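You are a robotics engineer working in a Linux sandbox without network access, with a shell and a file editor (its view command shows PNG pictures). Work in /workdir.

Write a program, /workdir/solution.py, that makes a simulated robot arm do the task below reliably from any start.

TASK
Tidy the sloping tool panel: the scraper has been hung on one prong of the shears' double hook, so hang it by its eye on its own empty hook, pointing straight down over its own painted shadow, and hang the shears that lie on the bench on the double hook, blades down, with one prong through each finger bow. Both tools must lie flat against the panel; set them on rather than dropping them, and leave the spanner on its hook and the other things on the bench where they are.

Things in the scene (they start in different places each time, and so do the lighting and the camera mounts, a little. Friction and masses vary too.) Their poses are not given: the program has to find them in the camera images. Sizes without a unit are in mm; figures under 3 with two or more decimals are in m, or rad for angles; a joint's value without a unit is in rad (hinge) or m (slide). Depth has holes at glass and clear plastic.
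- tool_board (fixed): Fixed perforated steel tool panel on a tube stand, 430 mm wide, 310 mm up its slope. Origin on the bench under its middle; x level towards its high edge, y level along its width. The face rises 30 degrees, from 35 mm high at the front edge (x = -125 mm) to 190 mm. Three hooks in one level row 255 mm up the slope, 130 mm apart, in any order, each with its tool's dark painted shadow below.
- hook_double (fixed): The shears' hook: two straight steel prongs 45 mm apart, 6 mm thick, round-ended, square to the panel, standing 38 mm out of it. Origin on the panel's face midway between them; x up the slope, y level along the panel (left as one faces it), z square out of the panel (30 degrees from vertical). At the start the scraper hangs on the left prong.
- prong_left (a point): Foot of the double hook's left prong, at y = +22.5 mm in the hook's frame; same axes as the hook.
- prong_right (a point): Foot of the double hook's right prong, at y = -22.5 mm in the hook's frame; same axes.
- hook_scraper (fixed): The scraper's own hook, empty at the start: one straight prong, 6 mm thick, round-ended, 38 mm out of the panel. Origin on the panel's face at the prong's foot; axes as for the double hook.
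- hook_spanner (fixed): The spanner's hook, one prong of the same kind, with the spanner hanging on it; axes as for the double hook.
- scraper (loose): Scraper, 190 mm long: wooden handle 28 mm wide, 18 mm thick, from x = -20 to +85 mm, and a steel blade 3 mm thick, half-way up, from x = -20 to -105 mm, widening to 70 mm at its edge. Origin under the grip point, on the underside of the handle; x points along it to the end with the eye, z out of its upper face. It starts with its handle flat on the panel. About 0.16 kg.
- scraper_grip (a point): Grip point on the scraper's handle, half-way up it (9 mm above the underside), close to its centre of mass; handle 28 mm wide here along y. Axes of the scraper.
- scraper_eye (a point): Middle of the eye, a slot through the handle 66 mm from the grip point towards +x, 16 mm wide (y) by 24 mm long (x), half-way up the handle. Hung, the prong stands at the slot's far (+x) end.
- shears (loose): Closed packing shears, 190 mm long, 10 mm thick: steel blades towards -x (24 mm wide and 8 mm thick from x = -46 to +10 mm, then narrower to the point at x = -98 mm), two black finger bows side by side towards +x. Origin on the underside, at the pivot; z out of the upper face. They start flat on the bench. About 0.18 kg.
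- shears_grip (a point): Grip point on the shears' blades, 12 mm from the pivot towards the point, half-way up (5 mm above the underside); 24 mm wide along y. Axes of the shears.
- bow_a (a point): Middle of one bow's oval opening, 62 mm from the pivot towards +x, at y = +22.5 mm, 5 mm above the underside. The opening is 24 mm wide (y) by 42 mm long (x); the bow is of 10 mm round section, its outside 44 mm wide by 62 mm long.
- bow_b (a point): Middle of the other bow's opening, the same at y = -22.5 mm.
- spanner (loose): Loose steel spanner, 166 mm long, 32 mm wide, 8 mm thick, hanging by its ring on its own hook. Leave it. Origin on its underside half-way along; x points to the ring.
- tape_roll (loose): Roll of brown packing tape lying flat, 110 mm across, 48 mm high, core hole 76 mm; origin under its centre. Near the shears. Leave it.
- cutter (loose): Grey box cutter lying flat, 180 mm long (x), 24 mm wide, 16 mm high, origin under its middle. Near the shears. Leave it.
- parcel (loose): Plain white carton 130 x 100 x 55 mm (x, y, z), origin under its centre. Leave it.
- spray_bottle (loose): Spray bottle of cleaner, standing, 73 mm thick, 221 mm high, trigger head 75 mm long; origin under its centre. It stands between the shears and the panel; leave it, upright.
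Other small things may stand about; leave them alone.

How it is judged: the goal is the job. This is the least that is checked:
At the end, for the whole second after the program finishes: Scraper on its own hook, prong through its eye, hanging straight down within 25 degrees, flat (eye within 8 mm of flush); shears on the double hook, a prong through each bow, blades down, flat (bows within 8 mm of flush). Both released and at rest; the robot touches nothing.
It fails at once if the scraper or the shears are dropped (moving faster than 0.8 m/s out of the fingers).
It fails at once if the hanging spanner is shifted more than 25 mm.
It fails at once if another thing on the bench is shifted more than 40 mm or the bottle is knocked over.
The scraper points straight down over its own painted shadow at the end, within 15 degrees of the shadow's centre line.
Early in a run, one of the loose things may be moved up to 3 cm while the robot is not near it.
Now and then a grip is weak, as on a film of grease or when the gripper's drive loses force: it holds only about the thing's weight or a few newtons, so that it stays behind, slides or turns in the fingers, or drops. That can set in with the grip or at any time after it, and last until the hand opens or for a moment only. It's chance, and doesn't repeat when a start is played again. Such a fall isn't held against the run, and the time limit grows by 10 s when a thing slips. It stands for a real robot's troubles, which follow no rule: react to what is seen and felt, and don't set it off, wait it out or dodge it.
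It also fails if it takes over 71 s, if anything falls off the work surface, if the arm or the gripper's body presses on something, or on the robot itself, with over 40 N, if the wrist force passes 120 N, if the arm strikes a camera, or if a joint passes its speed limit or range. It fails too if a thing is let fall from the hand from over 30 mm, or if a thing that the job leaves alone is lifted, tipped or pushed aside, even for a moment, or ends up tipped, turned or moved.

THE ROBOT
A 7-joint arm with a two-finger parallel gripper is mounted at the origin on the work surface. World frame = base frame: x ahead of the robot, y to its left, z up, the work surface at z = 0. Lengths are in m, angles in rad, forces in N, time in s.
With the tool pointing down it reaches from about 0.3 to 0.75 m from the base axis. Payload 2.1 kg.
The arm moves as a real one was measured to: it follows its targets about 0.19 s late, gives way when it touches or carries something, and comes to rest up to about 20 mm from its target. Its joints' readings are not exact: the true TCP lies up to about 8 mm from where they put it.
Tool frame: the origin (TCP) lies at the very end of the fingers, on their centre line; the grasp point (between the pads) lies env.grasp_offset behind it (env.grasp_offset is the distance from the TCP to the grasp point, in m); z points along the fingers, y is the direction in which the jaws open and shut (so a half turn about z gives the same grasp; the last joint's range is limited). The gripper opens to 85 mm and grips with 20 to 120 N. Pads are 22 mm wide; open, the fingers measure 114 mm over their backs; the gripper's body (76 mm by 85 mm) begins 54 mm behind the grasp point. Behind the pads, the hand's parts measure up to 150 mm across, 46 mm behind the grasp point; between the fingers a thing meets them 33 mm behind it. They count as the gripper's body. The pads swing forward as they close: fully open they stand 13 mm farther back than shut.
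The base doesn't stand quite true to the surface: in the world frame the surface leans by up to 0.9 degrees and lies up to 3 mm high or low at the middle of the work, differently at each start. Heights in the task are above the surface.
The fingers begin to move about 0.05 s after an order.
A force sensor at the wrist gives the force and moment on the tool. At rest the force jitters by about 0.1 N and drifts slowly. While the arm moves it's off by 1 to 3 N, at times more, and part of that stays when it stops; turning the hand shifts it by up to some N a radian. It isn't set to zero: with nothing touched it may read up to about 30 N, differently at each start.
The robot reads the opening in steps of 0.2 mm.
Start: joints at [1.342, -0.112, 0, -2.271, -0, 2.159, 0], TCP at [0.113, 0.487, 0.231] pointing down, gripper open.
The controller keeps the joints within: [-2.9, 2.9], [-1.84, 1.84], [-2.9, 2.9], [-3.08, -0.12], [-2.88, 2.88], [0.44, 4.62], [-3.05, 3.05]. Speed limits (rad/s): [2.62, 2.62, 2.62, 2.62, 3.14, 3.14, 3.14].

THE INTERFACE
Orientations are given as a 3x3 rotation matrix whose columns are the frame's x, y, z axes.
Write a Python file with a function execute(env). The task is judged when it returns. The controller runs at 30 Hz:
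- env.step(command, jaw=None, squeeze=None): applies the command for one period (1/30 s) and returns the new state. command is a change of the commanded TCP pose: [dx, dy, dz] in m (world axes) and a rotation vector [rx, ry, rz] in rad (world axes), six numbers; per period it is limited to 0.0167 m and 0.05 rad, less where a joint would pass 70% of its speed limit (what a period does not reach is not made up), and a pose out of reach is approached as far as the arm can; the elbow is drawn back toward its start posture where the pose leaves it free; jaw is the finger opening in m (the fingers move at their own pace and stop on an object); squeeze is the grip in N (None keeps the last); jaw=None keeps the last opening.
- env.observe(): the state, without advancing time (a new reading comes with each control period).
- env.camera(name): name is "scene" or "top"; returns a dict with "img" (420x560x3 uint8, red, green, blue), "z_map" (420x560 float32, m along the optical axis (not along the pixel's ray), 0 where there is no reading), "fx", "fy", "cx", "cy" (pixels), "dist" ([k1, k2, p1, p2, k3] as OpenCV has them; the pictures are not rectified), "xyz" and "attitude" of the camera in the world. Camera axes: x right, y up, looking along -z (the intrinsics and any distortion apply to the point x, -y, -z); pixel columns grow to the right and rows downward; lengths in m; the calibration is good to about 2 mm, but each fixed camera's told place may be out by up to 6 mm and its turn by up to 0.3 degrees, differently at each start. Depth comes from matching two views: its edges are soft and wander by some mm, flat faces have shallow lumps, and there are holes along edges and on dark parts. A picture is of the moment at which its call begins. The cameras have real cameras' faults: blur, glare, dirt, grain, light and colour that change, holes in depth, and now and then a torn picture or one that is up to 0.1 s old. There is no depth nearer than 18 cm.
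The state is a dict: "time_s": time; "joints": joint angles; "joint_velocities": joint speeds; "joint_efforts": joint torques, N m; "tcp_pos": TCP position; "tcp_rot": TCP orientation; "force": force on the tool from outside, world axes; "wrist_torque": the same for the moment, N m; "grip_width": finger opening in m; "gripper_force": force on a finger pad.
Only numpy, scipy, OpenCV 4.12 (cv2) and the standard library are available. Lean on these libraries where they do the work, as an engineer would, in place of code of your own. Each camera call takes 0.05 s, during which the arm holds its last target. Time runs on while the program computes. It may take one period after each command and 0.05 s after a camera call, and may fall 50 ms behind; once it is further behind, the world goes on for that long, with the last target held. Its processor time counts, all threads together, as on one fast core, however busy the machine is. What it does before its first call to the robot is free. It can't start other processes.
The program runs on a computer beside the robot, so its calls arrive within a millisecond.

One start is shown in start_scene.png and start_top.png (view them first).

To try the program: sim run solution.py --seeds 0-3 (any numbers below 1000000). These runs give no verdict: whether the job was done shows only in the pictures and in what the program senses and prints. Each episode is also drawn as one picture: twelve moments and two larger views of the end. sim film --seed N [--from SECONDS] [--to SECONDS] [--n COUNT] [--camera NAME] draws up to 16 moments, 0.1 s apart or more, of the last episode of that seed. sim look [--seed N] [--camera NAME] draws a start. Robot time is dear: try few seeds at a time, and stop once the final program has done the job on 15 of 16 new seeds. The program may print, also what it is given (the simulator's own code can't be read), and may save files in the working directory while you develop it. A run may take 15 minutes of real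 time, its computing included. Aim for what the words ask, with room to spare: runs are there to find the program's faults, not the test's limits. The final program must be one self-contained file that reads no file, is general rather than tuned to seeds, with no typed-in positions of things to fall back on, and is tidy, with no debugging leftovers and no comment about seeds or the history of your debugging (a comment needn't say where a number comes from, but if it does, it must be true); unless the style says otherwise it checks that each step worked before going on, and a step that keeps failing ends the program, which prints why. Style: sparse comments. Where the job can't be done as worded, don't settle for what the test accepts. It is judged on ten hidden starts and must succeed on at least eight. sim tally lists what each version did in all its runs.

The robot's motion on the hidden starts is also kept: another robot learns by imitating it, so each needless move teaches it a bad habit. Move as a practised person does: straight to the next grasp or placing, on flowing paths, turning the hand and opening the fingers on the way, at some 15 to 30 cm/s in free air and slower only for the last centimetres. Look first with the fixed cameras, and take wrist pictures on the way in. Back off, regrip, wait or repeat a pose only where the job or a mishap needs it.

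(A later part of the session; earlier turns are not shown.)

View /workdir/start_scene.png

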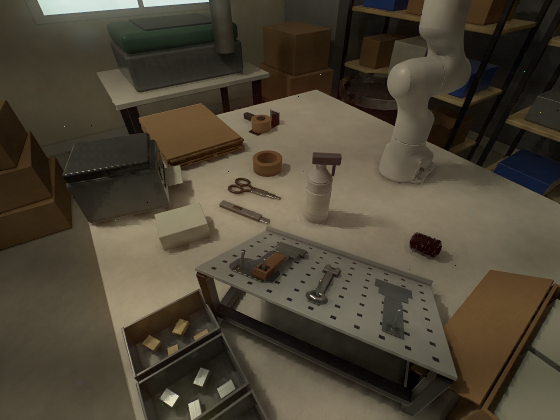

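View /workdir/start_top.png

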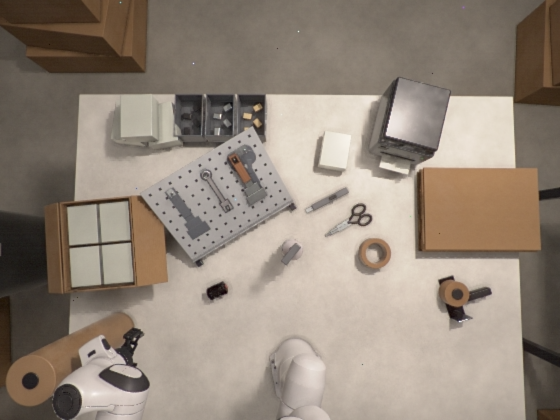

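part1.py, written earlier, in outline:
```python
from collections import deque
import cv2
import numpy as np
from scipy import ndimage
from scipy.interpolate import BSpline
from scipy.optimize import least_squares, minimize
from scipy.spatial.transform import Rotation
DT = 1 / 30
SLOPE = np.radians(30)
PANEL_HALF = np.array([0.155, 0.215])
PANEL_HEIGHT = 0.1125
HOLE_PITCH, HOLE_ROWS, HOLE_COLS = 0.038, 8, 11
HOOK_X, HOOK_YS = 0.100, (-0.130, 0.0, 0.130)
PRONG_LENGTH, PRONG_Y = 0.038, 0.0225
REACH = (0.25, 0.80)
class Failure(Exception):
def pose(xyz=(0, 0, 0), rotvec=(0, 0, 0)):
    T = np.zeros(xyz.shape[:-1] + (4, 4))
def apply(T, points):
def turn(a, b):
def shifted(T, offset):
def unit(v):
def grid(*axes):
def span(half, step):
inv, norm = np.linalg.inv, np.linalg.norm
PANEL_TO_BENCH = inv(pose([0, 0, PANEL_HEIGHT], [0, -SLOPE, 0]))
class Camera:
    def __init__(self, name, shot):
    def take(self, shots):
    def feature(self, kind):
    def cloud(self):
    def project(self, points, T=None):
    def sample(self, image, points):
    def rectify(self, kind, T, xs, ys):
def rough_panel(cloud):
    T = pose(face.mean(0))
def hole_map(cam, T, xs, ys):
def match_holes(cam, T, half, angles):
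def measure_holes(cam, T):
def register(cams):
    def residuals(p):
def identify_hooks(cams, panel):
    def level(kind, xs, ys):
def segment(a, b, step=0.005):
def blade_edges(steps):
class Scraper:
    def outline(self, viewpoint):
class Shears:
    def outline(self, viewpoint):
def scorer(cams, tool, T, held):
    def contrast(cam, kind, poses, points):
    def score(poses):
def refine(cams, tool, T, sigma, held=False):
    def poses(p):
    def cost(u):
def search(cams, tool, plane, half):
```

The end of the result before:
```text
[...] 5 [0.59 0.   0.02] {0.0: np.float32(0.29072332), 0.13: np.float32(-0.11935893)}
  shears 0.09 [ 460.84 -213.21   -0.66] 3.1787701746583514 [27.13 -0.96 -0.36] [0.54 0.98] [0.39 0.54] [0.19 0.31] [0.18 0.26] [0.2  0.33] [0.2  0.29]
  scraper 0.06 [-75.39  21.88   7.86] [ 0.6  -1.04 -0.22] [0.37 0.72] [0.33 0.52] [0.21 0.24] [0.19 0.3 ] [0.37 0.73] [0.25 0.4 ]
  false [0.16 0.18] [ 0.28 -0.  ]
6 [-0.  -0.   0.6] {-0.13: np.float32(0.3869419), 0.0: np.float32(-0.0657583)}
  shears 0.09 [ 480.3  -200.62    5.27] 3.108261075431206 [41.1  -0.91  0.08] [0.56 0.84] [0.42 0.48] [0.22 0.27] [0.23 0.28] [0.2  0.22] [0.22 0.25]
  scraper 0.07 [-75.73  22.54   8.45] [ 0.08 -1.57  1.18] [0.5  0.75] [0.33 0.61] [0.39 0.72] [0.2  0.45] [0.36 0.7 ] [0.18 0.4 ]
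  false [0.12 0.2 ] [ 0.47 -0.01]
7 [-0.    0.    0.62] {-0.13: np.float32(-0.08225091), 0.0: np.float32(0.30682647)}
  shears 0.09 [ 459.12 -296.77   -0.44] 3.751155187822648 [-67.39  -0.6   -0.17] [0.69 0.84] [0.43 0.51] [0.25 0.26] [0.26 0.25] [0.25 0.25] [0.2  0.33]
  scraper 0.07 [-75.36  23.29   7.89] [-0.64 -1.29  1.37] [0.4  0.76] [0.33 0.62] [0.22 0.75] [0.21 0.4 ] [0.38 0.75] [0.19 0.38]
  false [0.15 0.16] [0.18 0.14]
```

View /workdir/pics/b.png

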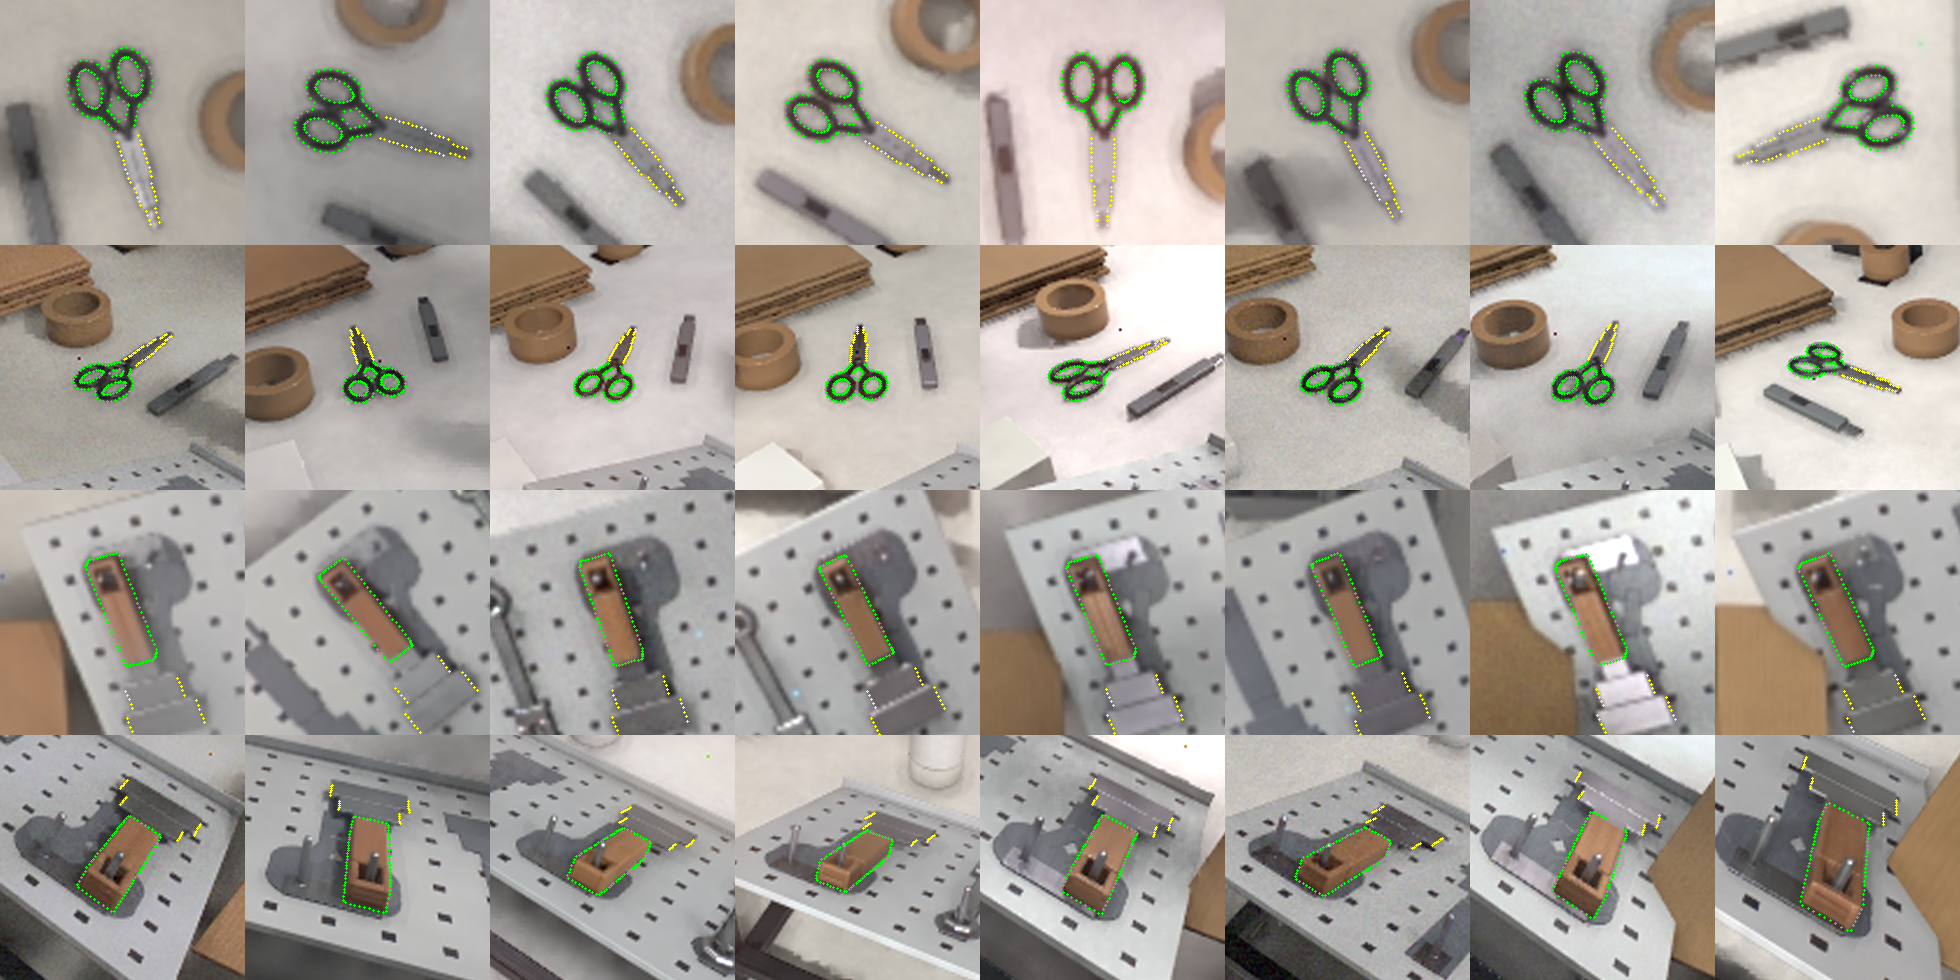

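```bash
cd /workdir; cat > probe_tail.py <<'E'
import pickle
def execute(env):
    cams=[]
    fr={n:[env.camera(n) for _ in range(3)] for n in('top','scene')}
    cams=[Camera(n,fr[n][0]) for n in fr]
    for c in cams: c.take(fr[c.name])
    P=register(cams); own,dbl=identify_hooks(cams,P)
    s=env.observe(); C=pose(s['tcp_pos']); C[:3,:3]=s['tcp_rot']; log=[]; st=dict(C=C,s=s)
    F=pose(rotvec=[np.pi,0,0])
    def tick(T,jaw=None):
        s=env.step(np.r_[T[:3,3]-st['C'][:3,3],turn(st['C'],T)],jaw=jaw,squeeze=60); st['C']=T; st['s']=s; log.append((T,s))
    def go(T,dur,hold=0,jaw=None):
        A=st['C']; r=turn(A,T); n=int(dur*30)
        for i in range(1,n+1):
            u=i/n; u=u**3*(10-15*u+6*u*u); X=pose(rotvec=r*u)@A; X[:3,3]=A[:3,3]+u*(T[:3,3]-A[:3,3]); tick(X,jaw)
        for i in range(int(hold*30)): tick(T,jaw)
    H=own@pose([-.07,0,.09])@F
    go(H,2.4,1.0,.05)
    for d in([.004,0,0],[-.008,0,0],[.004,.004,0],[0,-.008,0],[0,.004,.004],[0,0,-.008]): go(st['C']@pose(d),.2,.7)
    shots=[(st['s'],env.camera('top'),env.camera('scene'))]
    f0=st['s']['force']; n=P[:3,2]
    go(st['C']@pose([0,0,.06]),.7)
    for i in range(120):
        tick(st['C']@pose([0,0,.001]))
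        if (st['s']['force']-f0)@n>20: break
    go(st['C'],0,.7)
    shots.append((st['s'],env.camera('top'),env.camera('scene')))
    go(H,1,.5,0.0); go(H,0,.6,.085)
    go(pose([.47,-.2,.28])@F,2,1)
    pickle.dump((P,log,shots),open('/workdir/data/probe.pkl','wb'))
E
cat part1.py probe_tail.py > probe.py; sim run probe.py --seeds 2
cat > t6.py <<'E'
from part1 import *
import pickle
np.set_printoptions(suppress=True,linewidth=200,precision=1)
P,log,sh=pickle.load(open('data/probe.pkl','rb'))
f0=log[0][1]['force']
for i,(T,s) in enumerate(log):
    if i%3: continue
    M=pose(s['tcp_pos']);M[:3,:3]=s['tcp_rot']
    print('%.2f'%s['time_s'],apply(inv(P),T[:3,3])*1e3,apply(inv(P),M[:3,3])*1e3,np.degrees(turn(T,M)@P[:3,:3]),(s['force']-f0)@P[:3,:3],round(s['grip_width']*1e3,1),round(s['gripper_force']))
E
python3 t6.py
```

```text
seed 2: ran (18.72 s, 0.15 s of it while the program computed)
  peaks (forces smoothed over 0.04 s; joint_speed as a share of its limit): {'wrist_N': 22.51, 'joint_speed': 0.29}
seed 2 drawn, picture: /workdir/pics/film_9_2.png
1 run
0.48 [-266.9  362.1  282. ] [-266.9  362.2  282. ] [0. 0. 0.] [0. 0. 0.] 85.4 0
0.58 [-266.5  361.4  281.7] [-266.9  362.2  282. ] [0.  0.  0.1] [0.2 0.1 0.2] 75.6 0
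0.68 [-264.6  358.3  280.5] [-266.9  362.2  282. ] [0.1 0.2 0.5] [0.3 0.3 0.2] 61.4 0
0.78 [-260.5  351.6  277.9] [-266.8  361.8  281.7] [0.3 0.6 1.2] [-0.1 -0.   0.6] 50.2 0
0.88 [-253.8  340.5  273.6] [-265.7  359.4  279.8] [0.4 1.4 2.3] [0.5 0.  0.8] 49.9 0
0.98 [-244.2  324.6  267.4] [-262.1  353.9  275.4] [0.4 2.3 3.6] [-0.2  1.3  1.8] 49.9 0
1.08 [-231.7  303.7  259.2] [-254.1  343.9  268.5] [0.6 3.  4.9] [-0.4 -0.1  0. ] 49.9 0
1.18 [-216.3  278.2  249.3] [-242.   328.3  260. ] [0.8 3.6 6. ] [-2.2  0.1  0.3] 49.9 0
1.28 [-198.4  248.5  237.7] [-226.5  307.   250.1] [0.9 4.1 7.1] [-0.8 -1.3  0.4] 49.9 0
1.38 [-178.3  215.3  224.7] [-208.2  280.2  238.9] [1.  4.6 7.9] [-1.6 -0.3 -1.5] 49.9 0
1.48 [-156.6  179.3  210.7] [-187.7  248.4  226.6] [1.2 4.9 8.6] [-0.1 -0.1 -2.6] 49.9 0
1.58 [-133.9  141.7  196. ] [-166.   212.5  213.5] [1.3 5.2 9. ] [ 0.4  2.7 -0.2] 49.9 0
1.68 [-110.7  103.3  181. ] [-144.   173.7  199.8] [1.5 5.3 9.2] [-0.4 -0.6 -1. ] 49.9 0
1.78 [-87.8  65.2 166.2] [-122.3  133.6  186.2] [1.6 5.3 9. ] [-0.1  0.1 -1.2] 49.9 0
1.88 [-65.7  28.6 151.9] [-101.4   93.9  173.2] [1.6 5.1 8.3] [ 1.5 -0.7  1. ] 49.9 0
1.98 [-45.   -5.6 138.5] [-81.8  56.  162.3] [1.7 4.8 7.4] [-1.9  1.   0.2] 49.9 0
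2.08 [-26.3 -36.6 126.4] [-63.1  20.1 152.4] [1.8 4.2 6.6] [ 1.  -0.7 -0.3] 49.9 0
2.18 [-10.1 -63.6 115.9] [-47.9 -13.2 142.1] [1.7 3.7 6. ] [ 1.3  2.1 -1.1] 49.9 0
2.28 [  3.5 -86.  107.2] [-34.  -41.9 132. ] [1.7 3.3 5. ] [ 1.1 -1.9 -1. ] 49.9 0
2.38 [  14.  -103.6  100.3] [-20.5 -66.3 122.4] [1.7 2.9 3.8] [-2.  -0.6  1. ] 49.9 0
2.48 [  21.7 -116.2   95.4] [ -8.3 -86.8 113.6] [1.6 2.5 2.7] [-0.4 -0.8  0.6] 49.9 0
2.58 [  26.6 -124.3   92.2] [   1.8 -102.9  106. ] [1.3 2.1 1.7] [ 0.  -0.3  0.5] 49.9 0
2.68 [  29.1 -128.5   90.6] [   9.6 -113.8   99.8] [1.  1.7 0.9] [-1.1 -0.4  0.2] 49.9 0
2.78 [  29.9 -129.9   90. ] [  14.9 -120.6   95.2] [0.6 1.4 0.3] [-0.7  0.3 -1.1] 49.9 0
2.88 [  30. -130.   90.] [  17.9 -125.    92.2] [ 0.3  1.3 -0.1] [-0.7  0.3  0.1] 49.9 0
2.98 [  30. -130.   90.] [  19.4 -126.9   90.6] [ 0.2  1.3 -0.2] [-0.4 -0.4  0.1] 49.9 0
3.08 [  30. -130.   90.] [  20.  -127.    90.2] [ 0.1  1.2 -0.3] [-0.2 -0.3  0.2] 49.9 0
3.18 [  30. -130.   90.] [  20.4 -126.6   90.2] [ 0.2  1.2 -0.3] [-0.1 -0.2  0.3] 49.9 0
3.28 [  30. -130.   90.] [  20.5 -126.5   90.3] [ 0.2  1.2 -0.3] [-0.1 -0.2  0.3] 49.9 0
3.38 [  30. -130.   90.] [  20.6 -126.5   90.4] [ 0.2  1.2 -0.3] [-0.2 -0.4  0.4] 49.9 0
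3.48 [  30. -130.   90.] [  20.6 -126.6   90.5] [ 0.2  1.2 -0.3] [-0.1 -0.1  0.2] 49.9 0
3.58 [  30. -130.   90.] [  20.7 -126.7   90.6] [ 0.2  1.2 -0.3] [-0.4 -0.4  0.2] 49.9 0
3.68 [  30. -130.   90.] [  20.7 -126.7   90.6] [ 0.2  1.1 -0.3] [-0.3 -0.5  0.7] 49.9 0
3.78 [  30. -130.   90.] [  20.8 -126.7   90.7] [ 0.1  1.1 -0.3] [-0.3 -0.1  0.5] 49.9 0
3.88 [  30.1 -130.    90. ] [  20.8 -126.7   90.7] [ 0.1  1.1 -0.3] [-0.2 -0.2  0.6] 49.9 0
3.98 [  33.2 -130.    90. ] [  20.8 -126.7   90.8] [ 0.1  1.1 -0.3] [-0.1 -0.2  0.5] 49.9 0
4.08 [  34. -130.   90.] [  21.7 -126.8   90.9] [ 0.1  1.1 -0.3] [-0.3 -0.7  0.2] 49.9 0
4.18 [  34. -130.   90.] [  23.6 -126.9   91.1] [ 0.1  0.9 -0.2] [-0.6  0.2  1. ] 49.9 0
4.28 [  34. -130.   90.] [  24.8 -127.    91.1] [ 0.   0.8 -0.2] [0.3 0.  0.4] 49.9 0
4.38 [  34. -130.   90.] [  25.2 -127.1   90.9] [ 0.   0.8 -0.2] [-0.  -0.2  0.4] 49.9 0
4.48 [  34. -130.   90.] [  25.2 -127.1   90.7] [-0.   0.9 -0.3] [-0.1  0.   0.5] 49.9 0
4.58 [  34. -130.   90.] [  25.1 -127.1   90.6] [-0.   0.9 -0.3] [0.1 0.  0.5] 49.9 0
4.68 [  34. -130.   90.] [  25.1 -127.1   90.6] [-0.   0.9 -0.3] [-0.1 -0.2  0.3] 49.9 0
4.78 [  33.7 -130.    90. ] [  25.1 -127.2   90.6] [-0.   0.9 -0.3] [0.1 0.  0.4] 49.9 0
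4.88 [  27.7 -130.    90. ] [  25.1 -127.2   90.6] [-0.   0.9 -0.3] [ 0.1 -0.1  0.4] 49.9 0
4.98 [  26. -130.   90.] [  24.9 -127.2   90.4] [ 0.   0.9 -0.3] [-0.4 -0.2 -0.1] 49.9 0
5.08 [  26. -130.   90.] [  23.9 -127.4   89.9] [ 0.1  1.  -0.3] [-0.4 -0.2 -0.2] 49.9 0
5.18 [  26. -130.   90.] [  23.1 -127.5   89.5] [ 0.1  1.  -0.3] [-0.4 -0.3 -0. ] 49.9 0
5.28 [  26. -130.   90.] [  22.8 -127.5   89.3] [ 0.1  1.1 -0.3] [-0.2 -0.2  0.7] 49.9 0
5.38 [  26. -130.   90.] [  22.8 -127.5   89.3] [ 0.1  1.1 -0.3] [-0.4 -0.2  0.2] 49.9 0
5.48 [  26. -130.   90.] [  22.8 -127.5   89.3] [ 0.1  1.1 -0.3] [-0.2  0.3  0.4] 49.9 0
5.58 [  26. -130.   90.] [  22.8 -127.4   89.3] [ 0.1  1.  -0.3] [-0.2  0.1  0.8] 49.9 0
5.68 [  26.1 -130.1   90. ] [  22.8 -127.4   89.3] [ 0.1  1.  -0.3] [-0.3 -0.3  0.5] 49.9 0
5.78 [  29.2 -133.2   90. ] [  22.8 -127.5   89.4] [ 0.1  1.  -0.3] [-0.1  0.2  0.7] 49.9 0
5.88 [  30. -134.   90.] [  22.8 -128.2   89.4] [ 0.1  1.  -0.3] [-0.1 -0.5  0.3] 49.9 0
5.98 [  30. -134.   90.] [  22.6 -130.1   89.5] [ 0.   1.  -0.3] [-0.3 -0.   0.3] 49.9 0
6.08 [  30. -134.   90.] [  22.5 -131.5   89.6] [-0.   1.  -0.3] [-0.7 -0.3  0.4] 49.9 0
6.18 [  30. -134.   90.] [  22.4 -131.9   89.6] [-0.   1.  -0.3] [-0.3  0.1  0.3] 49.9 0
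6.28 [  30. -134.   90.] [  22.4 -131.6   89.6] [-0.   1.  -0.3] [-0.3 -0.   0.2] 49.9 0
6.38 [  30. -134.   90.] [  22.5 -131.3   89.6] [ 0.   1.  -0.3] [-0.3 -0.1  0.2] 49.9 0
6.48 [  30. -134.   90.] [  22.5 -131.2   89.6] [ 0.   1.  -0.3] [-0.2 -0.1  0.2] 49.9 0
6.58 [  30.  -133.7   90. ] [  22.5 -131.2   89.6] [ 0.   1.  -0.3] [-0.3 -0.3  0. ] 49.9 0
6.68 [  30.  -127.7   90. ] [  22.5 -131.2   89.6] [ 0.   1.  -0.3] [-0.6 -0.2  0.1] 49.9 0
6.78 [  30. -126.   90.] [  22.6 -129.5   89.5] [ 0.1  1.  -0.1] [-0.2 -0.7 -0.2] 49.9 0
6.88 [  30. -126.   90.] [  22.9 -125.8   89.3] [0.3 1.  0.2] [ 0.5 -0.2  0.6] 49.9 0
6.98 [  30. -126.   90.] [  23.1 -123.2   89.2] [0.4 1.  0.4] [ 0.  -0.1  0.5] 49.9 0
7.08 [  30. -126.   90.] [  23.2 -122.6   89.2] [0.4 1.  0.5] [-0.3  0.2  0.6] 49.9 0
7.18 [  30. -126.   90.] [  23.2 -123.    89.2] [0.4 1.  0.4] [-0.3 -0.1  0.6] 49.9 0
7.28 [  30. -126.   90.] [  23.1 -123.5   89.2] [0.4 1.  0.4] [-0.6 -0.1  0.8] 49.9 0
7.38 [  30. -126.   90.] [  23.1 -123.7   89.2] [0.3 1.  0.4] [-0.3 -0.1  0.3] 49.9 0
7.48 [  30.  -126.1   89.9] [  23.1 -123.7   89.3] [0.3 1.  0.4] [-0.4  0.1  0.3] 49.9 0
7.58 [  30.  -129.2   86.8] [  23.1 -123.7   89.3] [0.3 1.  0.4] [-0.2  0.2  0.3] 49.9 0
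7.68 [  30. -130.   86.] [  22.8 -124.4   89. ] [0.3 1.  0.3] [-0.3 -0.5  0.6] 49.9 0
7.78 [  30. -130.   86.] [  21.9 -126.    88.1] [0.2 1.1 0.1] [-1.1  0.1  0.4] 49.9 0
7.88 [  30. -130.   86.] [  21.1 -127.3   87.2] [0.1 1.2 0. ] [-0.7 -0.6  0.5] 49.9 0
7.98 [  30. -130.   86.] [  20.7 -127.6   86.6] [0.1 1.2 0. ] [-0.3 -0.1  0.3] 49.9 0
8.08 [  30. -130.   86.] [  20.7 -127.4   86.5] [0.1 1.2 0. ] [-0.2  0.1  0.5] 49.9 0
8.18 [  30. -130.   86.] [  20.7 -127.2   86.5] [0.1 1.2 0. ] [-0.2 -0.5  0.5] 49.9 0
8.28 [  30. -130.   86.] [  20.8 -127.1   86.5] [0.1 1.2 0. ] [-0.1 -0.1  0.3] 49.9 0
8.38 [  30.  -130.    86.3] [  20.8 -127.1   86.5] [0.1 1.2 0. ] [-0.4 -0.2  0.7] 49.9 0
8.48 [  30.  -130.    92.3] [  20.8 -127.2   86.5] [0.1 1.2 0. ] [-0.2 -0.2  0.3] 49.9 0
8.58 [  30. -130.   94.] [  20.9 -127.4   86.5] [0.1 1.2 0. ] [-0.5 -0.2 -0.1] 49.9 0
8.68 [  30. -130.   94.] [  21.6 -127.9   86.8] [ 0.1  1.1 -0. ] [-0.1 -0.1  0.2] 49.9 0
8.78 [  30. -130.   94.] [  22.  -128.2   87. ] [ 0.1  1.1 -0.1] [-0.4 -0.2  0.1] 49.9 0
8.88 [  30. -130.   94.] [  22.2 -128.3   87.1] [ 0.1  1.1 -0.1] [-0.3 -0.4  0.3] 49.9 0
8.98 [  30. -130.   94.] [  22.2 -128.2   87.1] [ 0.1  1.1 -0.1] [-0.2 -0.3  0.3] 49.9 0
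9.08 [  30. -130.   94.] [  22.2 -128.2   87.1] [ 0.1  1.1 -0.1] [-0.1 -0.1  0.1] 49.9 0
9.18 [  30. -130.   94.] [  22.2 -128.1   87.1] [ 0.1  1.1 -0. ] [-0.2 -0.2  0.1] 49.9 0
9.38 [  30.  -130.    93.9] [  22.2 -128.2   87.1] [ 0.1  1.1 -0. ] [-0.5 -0.4  0.5] 49.9 0
9.48 [  30.  -130.    90.9] [  22.2 -128.2   87.1] [ 0.1  1.1 -0. ] [-0.4 -0.   0.4] 49.9 0
9.58 [  30.  -130.    81.4] [  22.2 -128.1   87.1] [ 0.1  1.1 -0. ] [-0.1 -0.4  0. ] 49.9 0
9.68 [  30.  -130.    66.7] [  22.  -127.6   86.6] [ 0.1  1.1 -0.1] [ 0.2 -0.5  0.6] 49.9 0
9.78 [  30.  -130.    51.1] [  21.3 -126.6   82.4] [ 0.3  1.  -0.3] [-0.9 -0.5  1.4] 49.9 0
9.88 [  30.  -130.    39.5] [  20.3 -125.5   72.8] [ 0.4  0.9 -0.4] [-0.6 -0.   0.3] 49.9 0
9.98 [  30.  -130.    34.4] [  18.8 -124.9   59.4] [ 0.4  1.  -0.3] [-0.5  0.1  1.2] 49.9 0
10.08 [  30. -130.   33.] [  17.5 -125.    46.2] [ 0.3  1.2 -0.2] [-0.4 -0.2  0. ] 49.9 0
10.18 [  30. -130.   30.] [  16.9 -125.6   37.1] [ 0.2  1.4 -0.2] [-1.2 -0.6 -0.2] 49.9 0
10.28 [  30. -130.   27.] [  17.6 -126.3   32.1] [ 0.1  1.4 -0.2] [-0.3 -0.2 -0.2] 49.9 0
10.38 [  30. -130.   24.] [  18.8 -126.7   29.6] [ 0.1  1.3 -0.2] [-0.3  0.3  0.5] 49.9 0
10.48 [  30. -130.   21.] [  19.8 -126.7   27.8] [ 0.2  1.3 -0.2] [-0.6 -0.1  0.4] 49.9 0
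10.58 [  30. -130.   18.] [  20.2 -126.7   25.8] [ 0.2  1.2 -0.2] [-0.1 -0.5  0.2] 49.9 0
10.68 [  30. -130.   15.] [  20.3 -126.5   23.3] [ 0.2  1.2 -0.2] [-0.3  0.2 -0. ] 49.9 0
10.78 [  30. -130.   12.] [  20.1 -126.4   20.4] [ 0.2  1.2 -0.3] [-0.3 -0.1  0.5] 49.9 0
10.88 [  30. -130.    9.] [  20.  -126.4   17.4] [ 0.2  1.2 -0.3] [-0.8 -0.3  0.8] 49.9 0
10.98 [  30. -130.    6.] [  19.9 -126.3   14.3] [ 0.2  1.2 -0.4] [-0.   0.1  0.1] 49.9 0
11.08 [  30. -130.    3.] [  19.9 -126.3   11.2] [ 0.2  1.2 -0.4] [-0.2 -0.2  0.8] 49.9 0
11.18 [  30. -130.    0.] [  19.9 -126.3    8.3] [ 0.3  1.2 -0.5] [-0.2 -0.2  0.4] 49.9 0
11.28 [  30. -130.   -3.] [  19.9 -126.3    5.3] [ 0.3  1.2 -0.6] [-0.4  0.6  1. ] 49.9 0
11.38 [  30. -130.   -6.] [  19.9 -126.2    2.4] [ 0.3  1.2 -0.7] [-0.7 -0.7  0.2] 49.9 0
11.48 [  30. -130.   -9.] [  19.9 -126.2   -0.5] [ 0.3  1.1 -0.7] [-0.3  0.   0.4] 49.9 0
11.58 [  30. -130.  -10.] [  20.  -126.3   -1.3] [ 0.4  1.1 -0.7] [-3.9  1.1 10. ] 49.9 5
11.68 [  30. -130.  -10.] [  19.9 -126.3   -1.3] [ 0.4  1.1 -0.6] [-5.9  0.9 12.2] 49.9 6
11.78 [  30. -130.  -10.] [  19.9 -126.3   -1.3] [ 0.4  1.1 -0.4] [-6.   1.5 13.8] 49.9 7
11.88 [  30. -130.  -10.] [  19.7 -126.3   -1.4] [ 0.4  1.1 -0.2] [-6.5  1.5 15.4] 49.9 8
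11.98 [  30. -130.  -10.] [  19.7 -126.4   -1.4] [ 0.4  1.1 -0.1] [-6.6  1.8 16.4] 49.9 8
12.08 [  30. -130.  -10.] [  19.6 -126.4   -1.4] [ 0.4  1.2 -0.1] [-6.6  1.8 16.6] 49.9 8
12.18 [  30. -130.  -10.] [  19.6 -126.4   -1.4] [ 0.4  1.2 -0.1] [-6.6  1.8 16.4] 49.9 8
12.38 [  30.  -130.    -9.7] [  19.6 -126.5   -1.3] [ 0.4  1.2 -0.1] [-11.5  -6.8  28.7] 48.8 15
12.48 [  30.  -130.    -6.5] [  19.8 -133.7    0.5] [-0.   1.  -0.4] [-7.3 -5.  16.7] 34.4 8
12.58 [  30.  -130.     2.2] [  20.5 -138.8    1.6] [-0.3  0.9 -0.3] [-2.5 -0.7  9.9] 19.2 5
12.68 [  30.  -130.    16.2] [  21.9 -135.4    1.8] [-0.1  0.8  0. ] [-0.  -0.6  1.3] 4.1 0
12.78 [  30.  -130.    33.8] [  23.3 -131.3    2.4] [0.1 0.7 0.2] [ 0.   0.7 -0.7] 0.0 0
12.88 [  30.  -130.    52.4] [  28.  -129.5    7.8] [0.1 0.2 0.3] [ 0.2  1.1 -0.6] 0.0 0
12.98 [  30. -130.   69.] [  32.5 -129.    19.5] [ 0.2 -0.2  0.3] [-0.2 -1.5 -0.8] 0.0 0
13.08 [  30.  -130.    81.3] [  36.3 -128.7   36.2] [ 0.3 -0.3  0.3] [-0.1  0.2 -0.4] 0.0 0
13.18 [  30.  -130.    88.1] [  38.9 -128.1   54.3] [ 0.4 -0.5  0.3] [-0.1 -1.2 -0.5] 0.0 0
13.28 [  30. -130.   90.] [  39.5 -127.3   69.8] [ 0.5 -0.6  0.3] [0.6 1.1 0.4] 0.0 0
13.38 [  30. -130.   90.] [  38.2 -127.    79.8] [ 0.5 -0.6  0.4] [-0.3 -0.5  0.6] 0.0 0
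13.48 [  30. -130.   90.] [  35.9 -127.4   84.1] [ 0.4 -0.5  0.4] [-0.3 -0.1  1. ] 0.0 0
13.58 [  30. -130.   90.] [  33.4 -128.4   84.4] [ 0.3 -0.4  0.3] [-0.9 -0.4  0.3] 0.0 0
13.68 [  30. -130.   90.] [  31.4 -129.4   83.8] [ 0.2 -0.2  0.3] [-0.2 -0.3  0.1] 0.0 0
13.78 [  30. -130.   90.] [  30.6 -130.1   83.6] [ 0.2 -0.1  0.3] [-0.2 -0.3 -0. ] 0.0 0
13.88 [  30. -130.   90.] [  30.5 -130.2   83.6] [ 0.2 -0.1  0.3] [-0.1 -0.1 -0. ] 1.4 0
13.98 [  30. -130.   90.] [  30.5 -130.1   83.6] [ 0.2 -0.1  0.3] [-0.2 -0.2 -0.1] 15.8 0
14.08 [  30. -130.   90.] [  30.5 -129.9   83.6] [ 0.2 -0.1  0.3] [-0.2 -0.   0.1] 30.7 0
14.18 [  30. -130.   90.] [  30.5 -129.9   83.5] [ 0.2 -0.1  0.3] [-0.3 -0.   0.1] 45.8 0
14.28 [  30. -130.   90.] [  30.5 -129.9   83.5] [ 0.2 -0.1  0.3] [-0.1 -0.1 -0.1] 60.5 0
14.38 [  30. -130.   90.] [  30.5 -129.9   83.6] [ 0.2 -0.1  0.3] [-0.1 -0.1  0.1] 74.7 0
14.48 [  30.  -130.1   90.1] [  30.5 -129.9   83.6] [ 0.2 -0.1  0.3] [-0.2  0.   0.2] 84.7 0
14.58 [  29.3 -131.4   90.9] [  30.5 -130.    83.6] [ 0.2 -0.3  0.4] [-0.3  0.1 -0.1] 85.0 0
14.68 [  27.4 -135.1   93.3] [  30.4 -130.4   83.5] [ 0.2 -0.7  0.6] [0.  0.  0.1] 85.0 0
14.78 [  23.7 -142.2   97.8] [  29.2 -132.    83.4] [ 0.3 -1.2  0.9] [-0.4  0.6  0.3] 85.0 0
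14.88 [  18.1 -153.   104.7] [  26.5 -136.    84.3] [ 0.5 -1.9  1.3] [-0.5  0.6 -0.3] 85.0 0
14.98 [  10.5 -167.6  114.1] [  22.7 -143.    87.5] [ 0.7 -2.6  1.8] [-1.3  0.4  0.6] 85.0 0
15.08 [   1.1 -185.7  125.6] [  17.5 -153.3   93.5] [ 0.9 -3.3  2.2] [-0.5  1.   0.7] 85.0 0
15.18 [  -9.8 -206.7  139.1] [   9.9 -168.1  102.6] [ 1.1 -3.9  2.6] [-0.2  2.6 -0.6] 85.0 0
15.28 [ -21.8 -229.9  153.9] [  -0.4 -187.4  114.8] [ 1.2 -4.5  2.9] [0.2 1.4 1.7] 85.0 0
15.38 [ -34.5 -254.4  169.6] [ -13.1 -209.6  129.4] [ 1.3 -4.8  3.1] [-0.6  1.3  1.3] 85.0 0
15.48 [ -47.4 -279.3  185.4] [ -26.3 -233.5  145.9] [ 1.3 -5.1  3.2] [-0.9 -0.7  1.9] 85.0 0
15.58 [ -60.  -303.4  200.9] [ -39.5 -258.   163.3] [ 1.3 -5.2  3. ] [-0.3  0.2  0.6] 85.0 0
15.68 [ -71.7 -326.   215.3] [ -52.7 -282.2  180.7] [ 1.2 -5.2  2.7] [1.2 0.9 1.4] 85.0 0
15.78 [ -82.1 -346.1  228.2] [ -65.3 -305.3  197.2] [ 1.  -4.9  2.3] [0.6 0.6 2. ] 85.0 0
15.88 [ -90.9 -363.1  239. ] [ -76.9 -326.4  212.6] [ 0.7 -4.5  1.7] [ 0.6 -0.2  0.9] 85.0 0
15.98 [ -97.8 -376.4  247.6] [ -87.2 -344.3  227.2] [ 0.4 -4.1  1.1] [-0.4 -1.7  0.4] 85.0 0
16.08 [-102.8 -386.   253.7] [ -95.3 -359.2  239.5] [ 0.2 -3.5  0.6] [-0.3  0.4  1.2] 85.0 0
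16.18 [-105.9 -391.9  257.5] [-101.4 -371.   248.3] [-0.  -2.9  0.1] [-1.  -0.1  0.9] 85.0 0
16.28 [-107.3 -394.7  259.2] [-105.5 -379.6  253.6] [-0.2 -2.3 -0.3] [ 0.2 -0.7  0.6] 85.0 0
16.38 [-107.7 -395.4  259.7] [-107.7 -385.   255.9] [-0.2 -1.7 -0.6] [-0.2 -0.8  1.1] 85.0 0
16.48 [-107.7 -395.4  259.7] [-108.7 -387.8  256.4] [-0.2 -1.3 -0.8] [-0.2 -0.6  0.5] 85.0 0
16.58 [-107.7 -395.4  259.7] [-108.9 -389.   256. ] [-0.2 -1.2 -0.9] [-0.2 -0.2  0.4] 85.0 0
16.68 [-107.7 -395.4  259.7] [-109.  -389.3  255.6] [-0.2 -1.1 -0.9] [-0.7 -0.   0.2] 85.0 0
16.78 [-107.7 -395.4  259.7] [-108.9 -389.3  255.5] [-0.2 -1.  -0.9] [-0.5 -0.3  0.3] 85.0 0
16.88 [-107.7 -395.4  259.7] [-108.8 -389.3  255.6] [-0.2 -1.  -0.9] [-0.4 -0.2  0.6] 85.0 0
16.98 [-107.7 -395.4  259.7] [-108.8 -389.4  255.7] [-0.3 -1.  -0.8] [-0.5  0.   0.2] 85.0 0
17.08 [-107.7 -395.4  259.7] [-108.9 -389.5  255.8] [-0.3 -1.  -0.8] [-0.3  0.3  0.3] 85.0 0
17.18 [-107.7 -395.4  259.7] [-109.  -389.6  255.9] [-0.3 -0.9 -0.8] [-0.8 -0.1  0.4] 85.0 0
17.28 [-107.7 -395.4  259.7] [-109.1 -389.7  256. ] [-0.3 -0.9 -0.8] [-0.5 -0.1  0.4] 85.0 0
17.38 [-107.7 -395.4  259.7] [-109.1 -389.8  256.1] [-0.4 -0.9 -0.7] [-0.5  0.2  0.3] 85.0 0
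```

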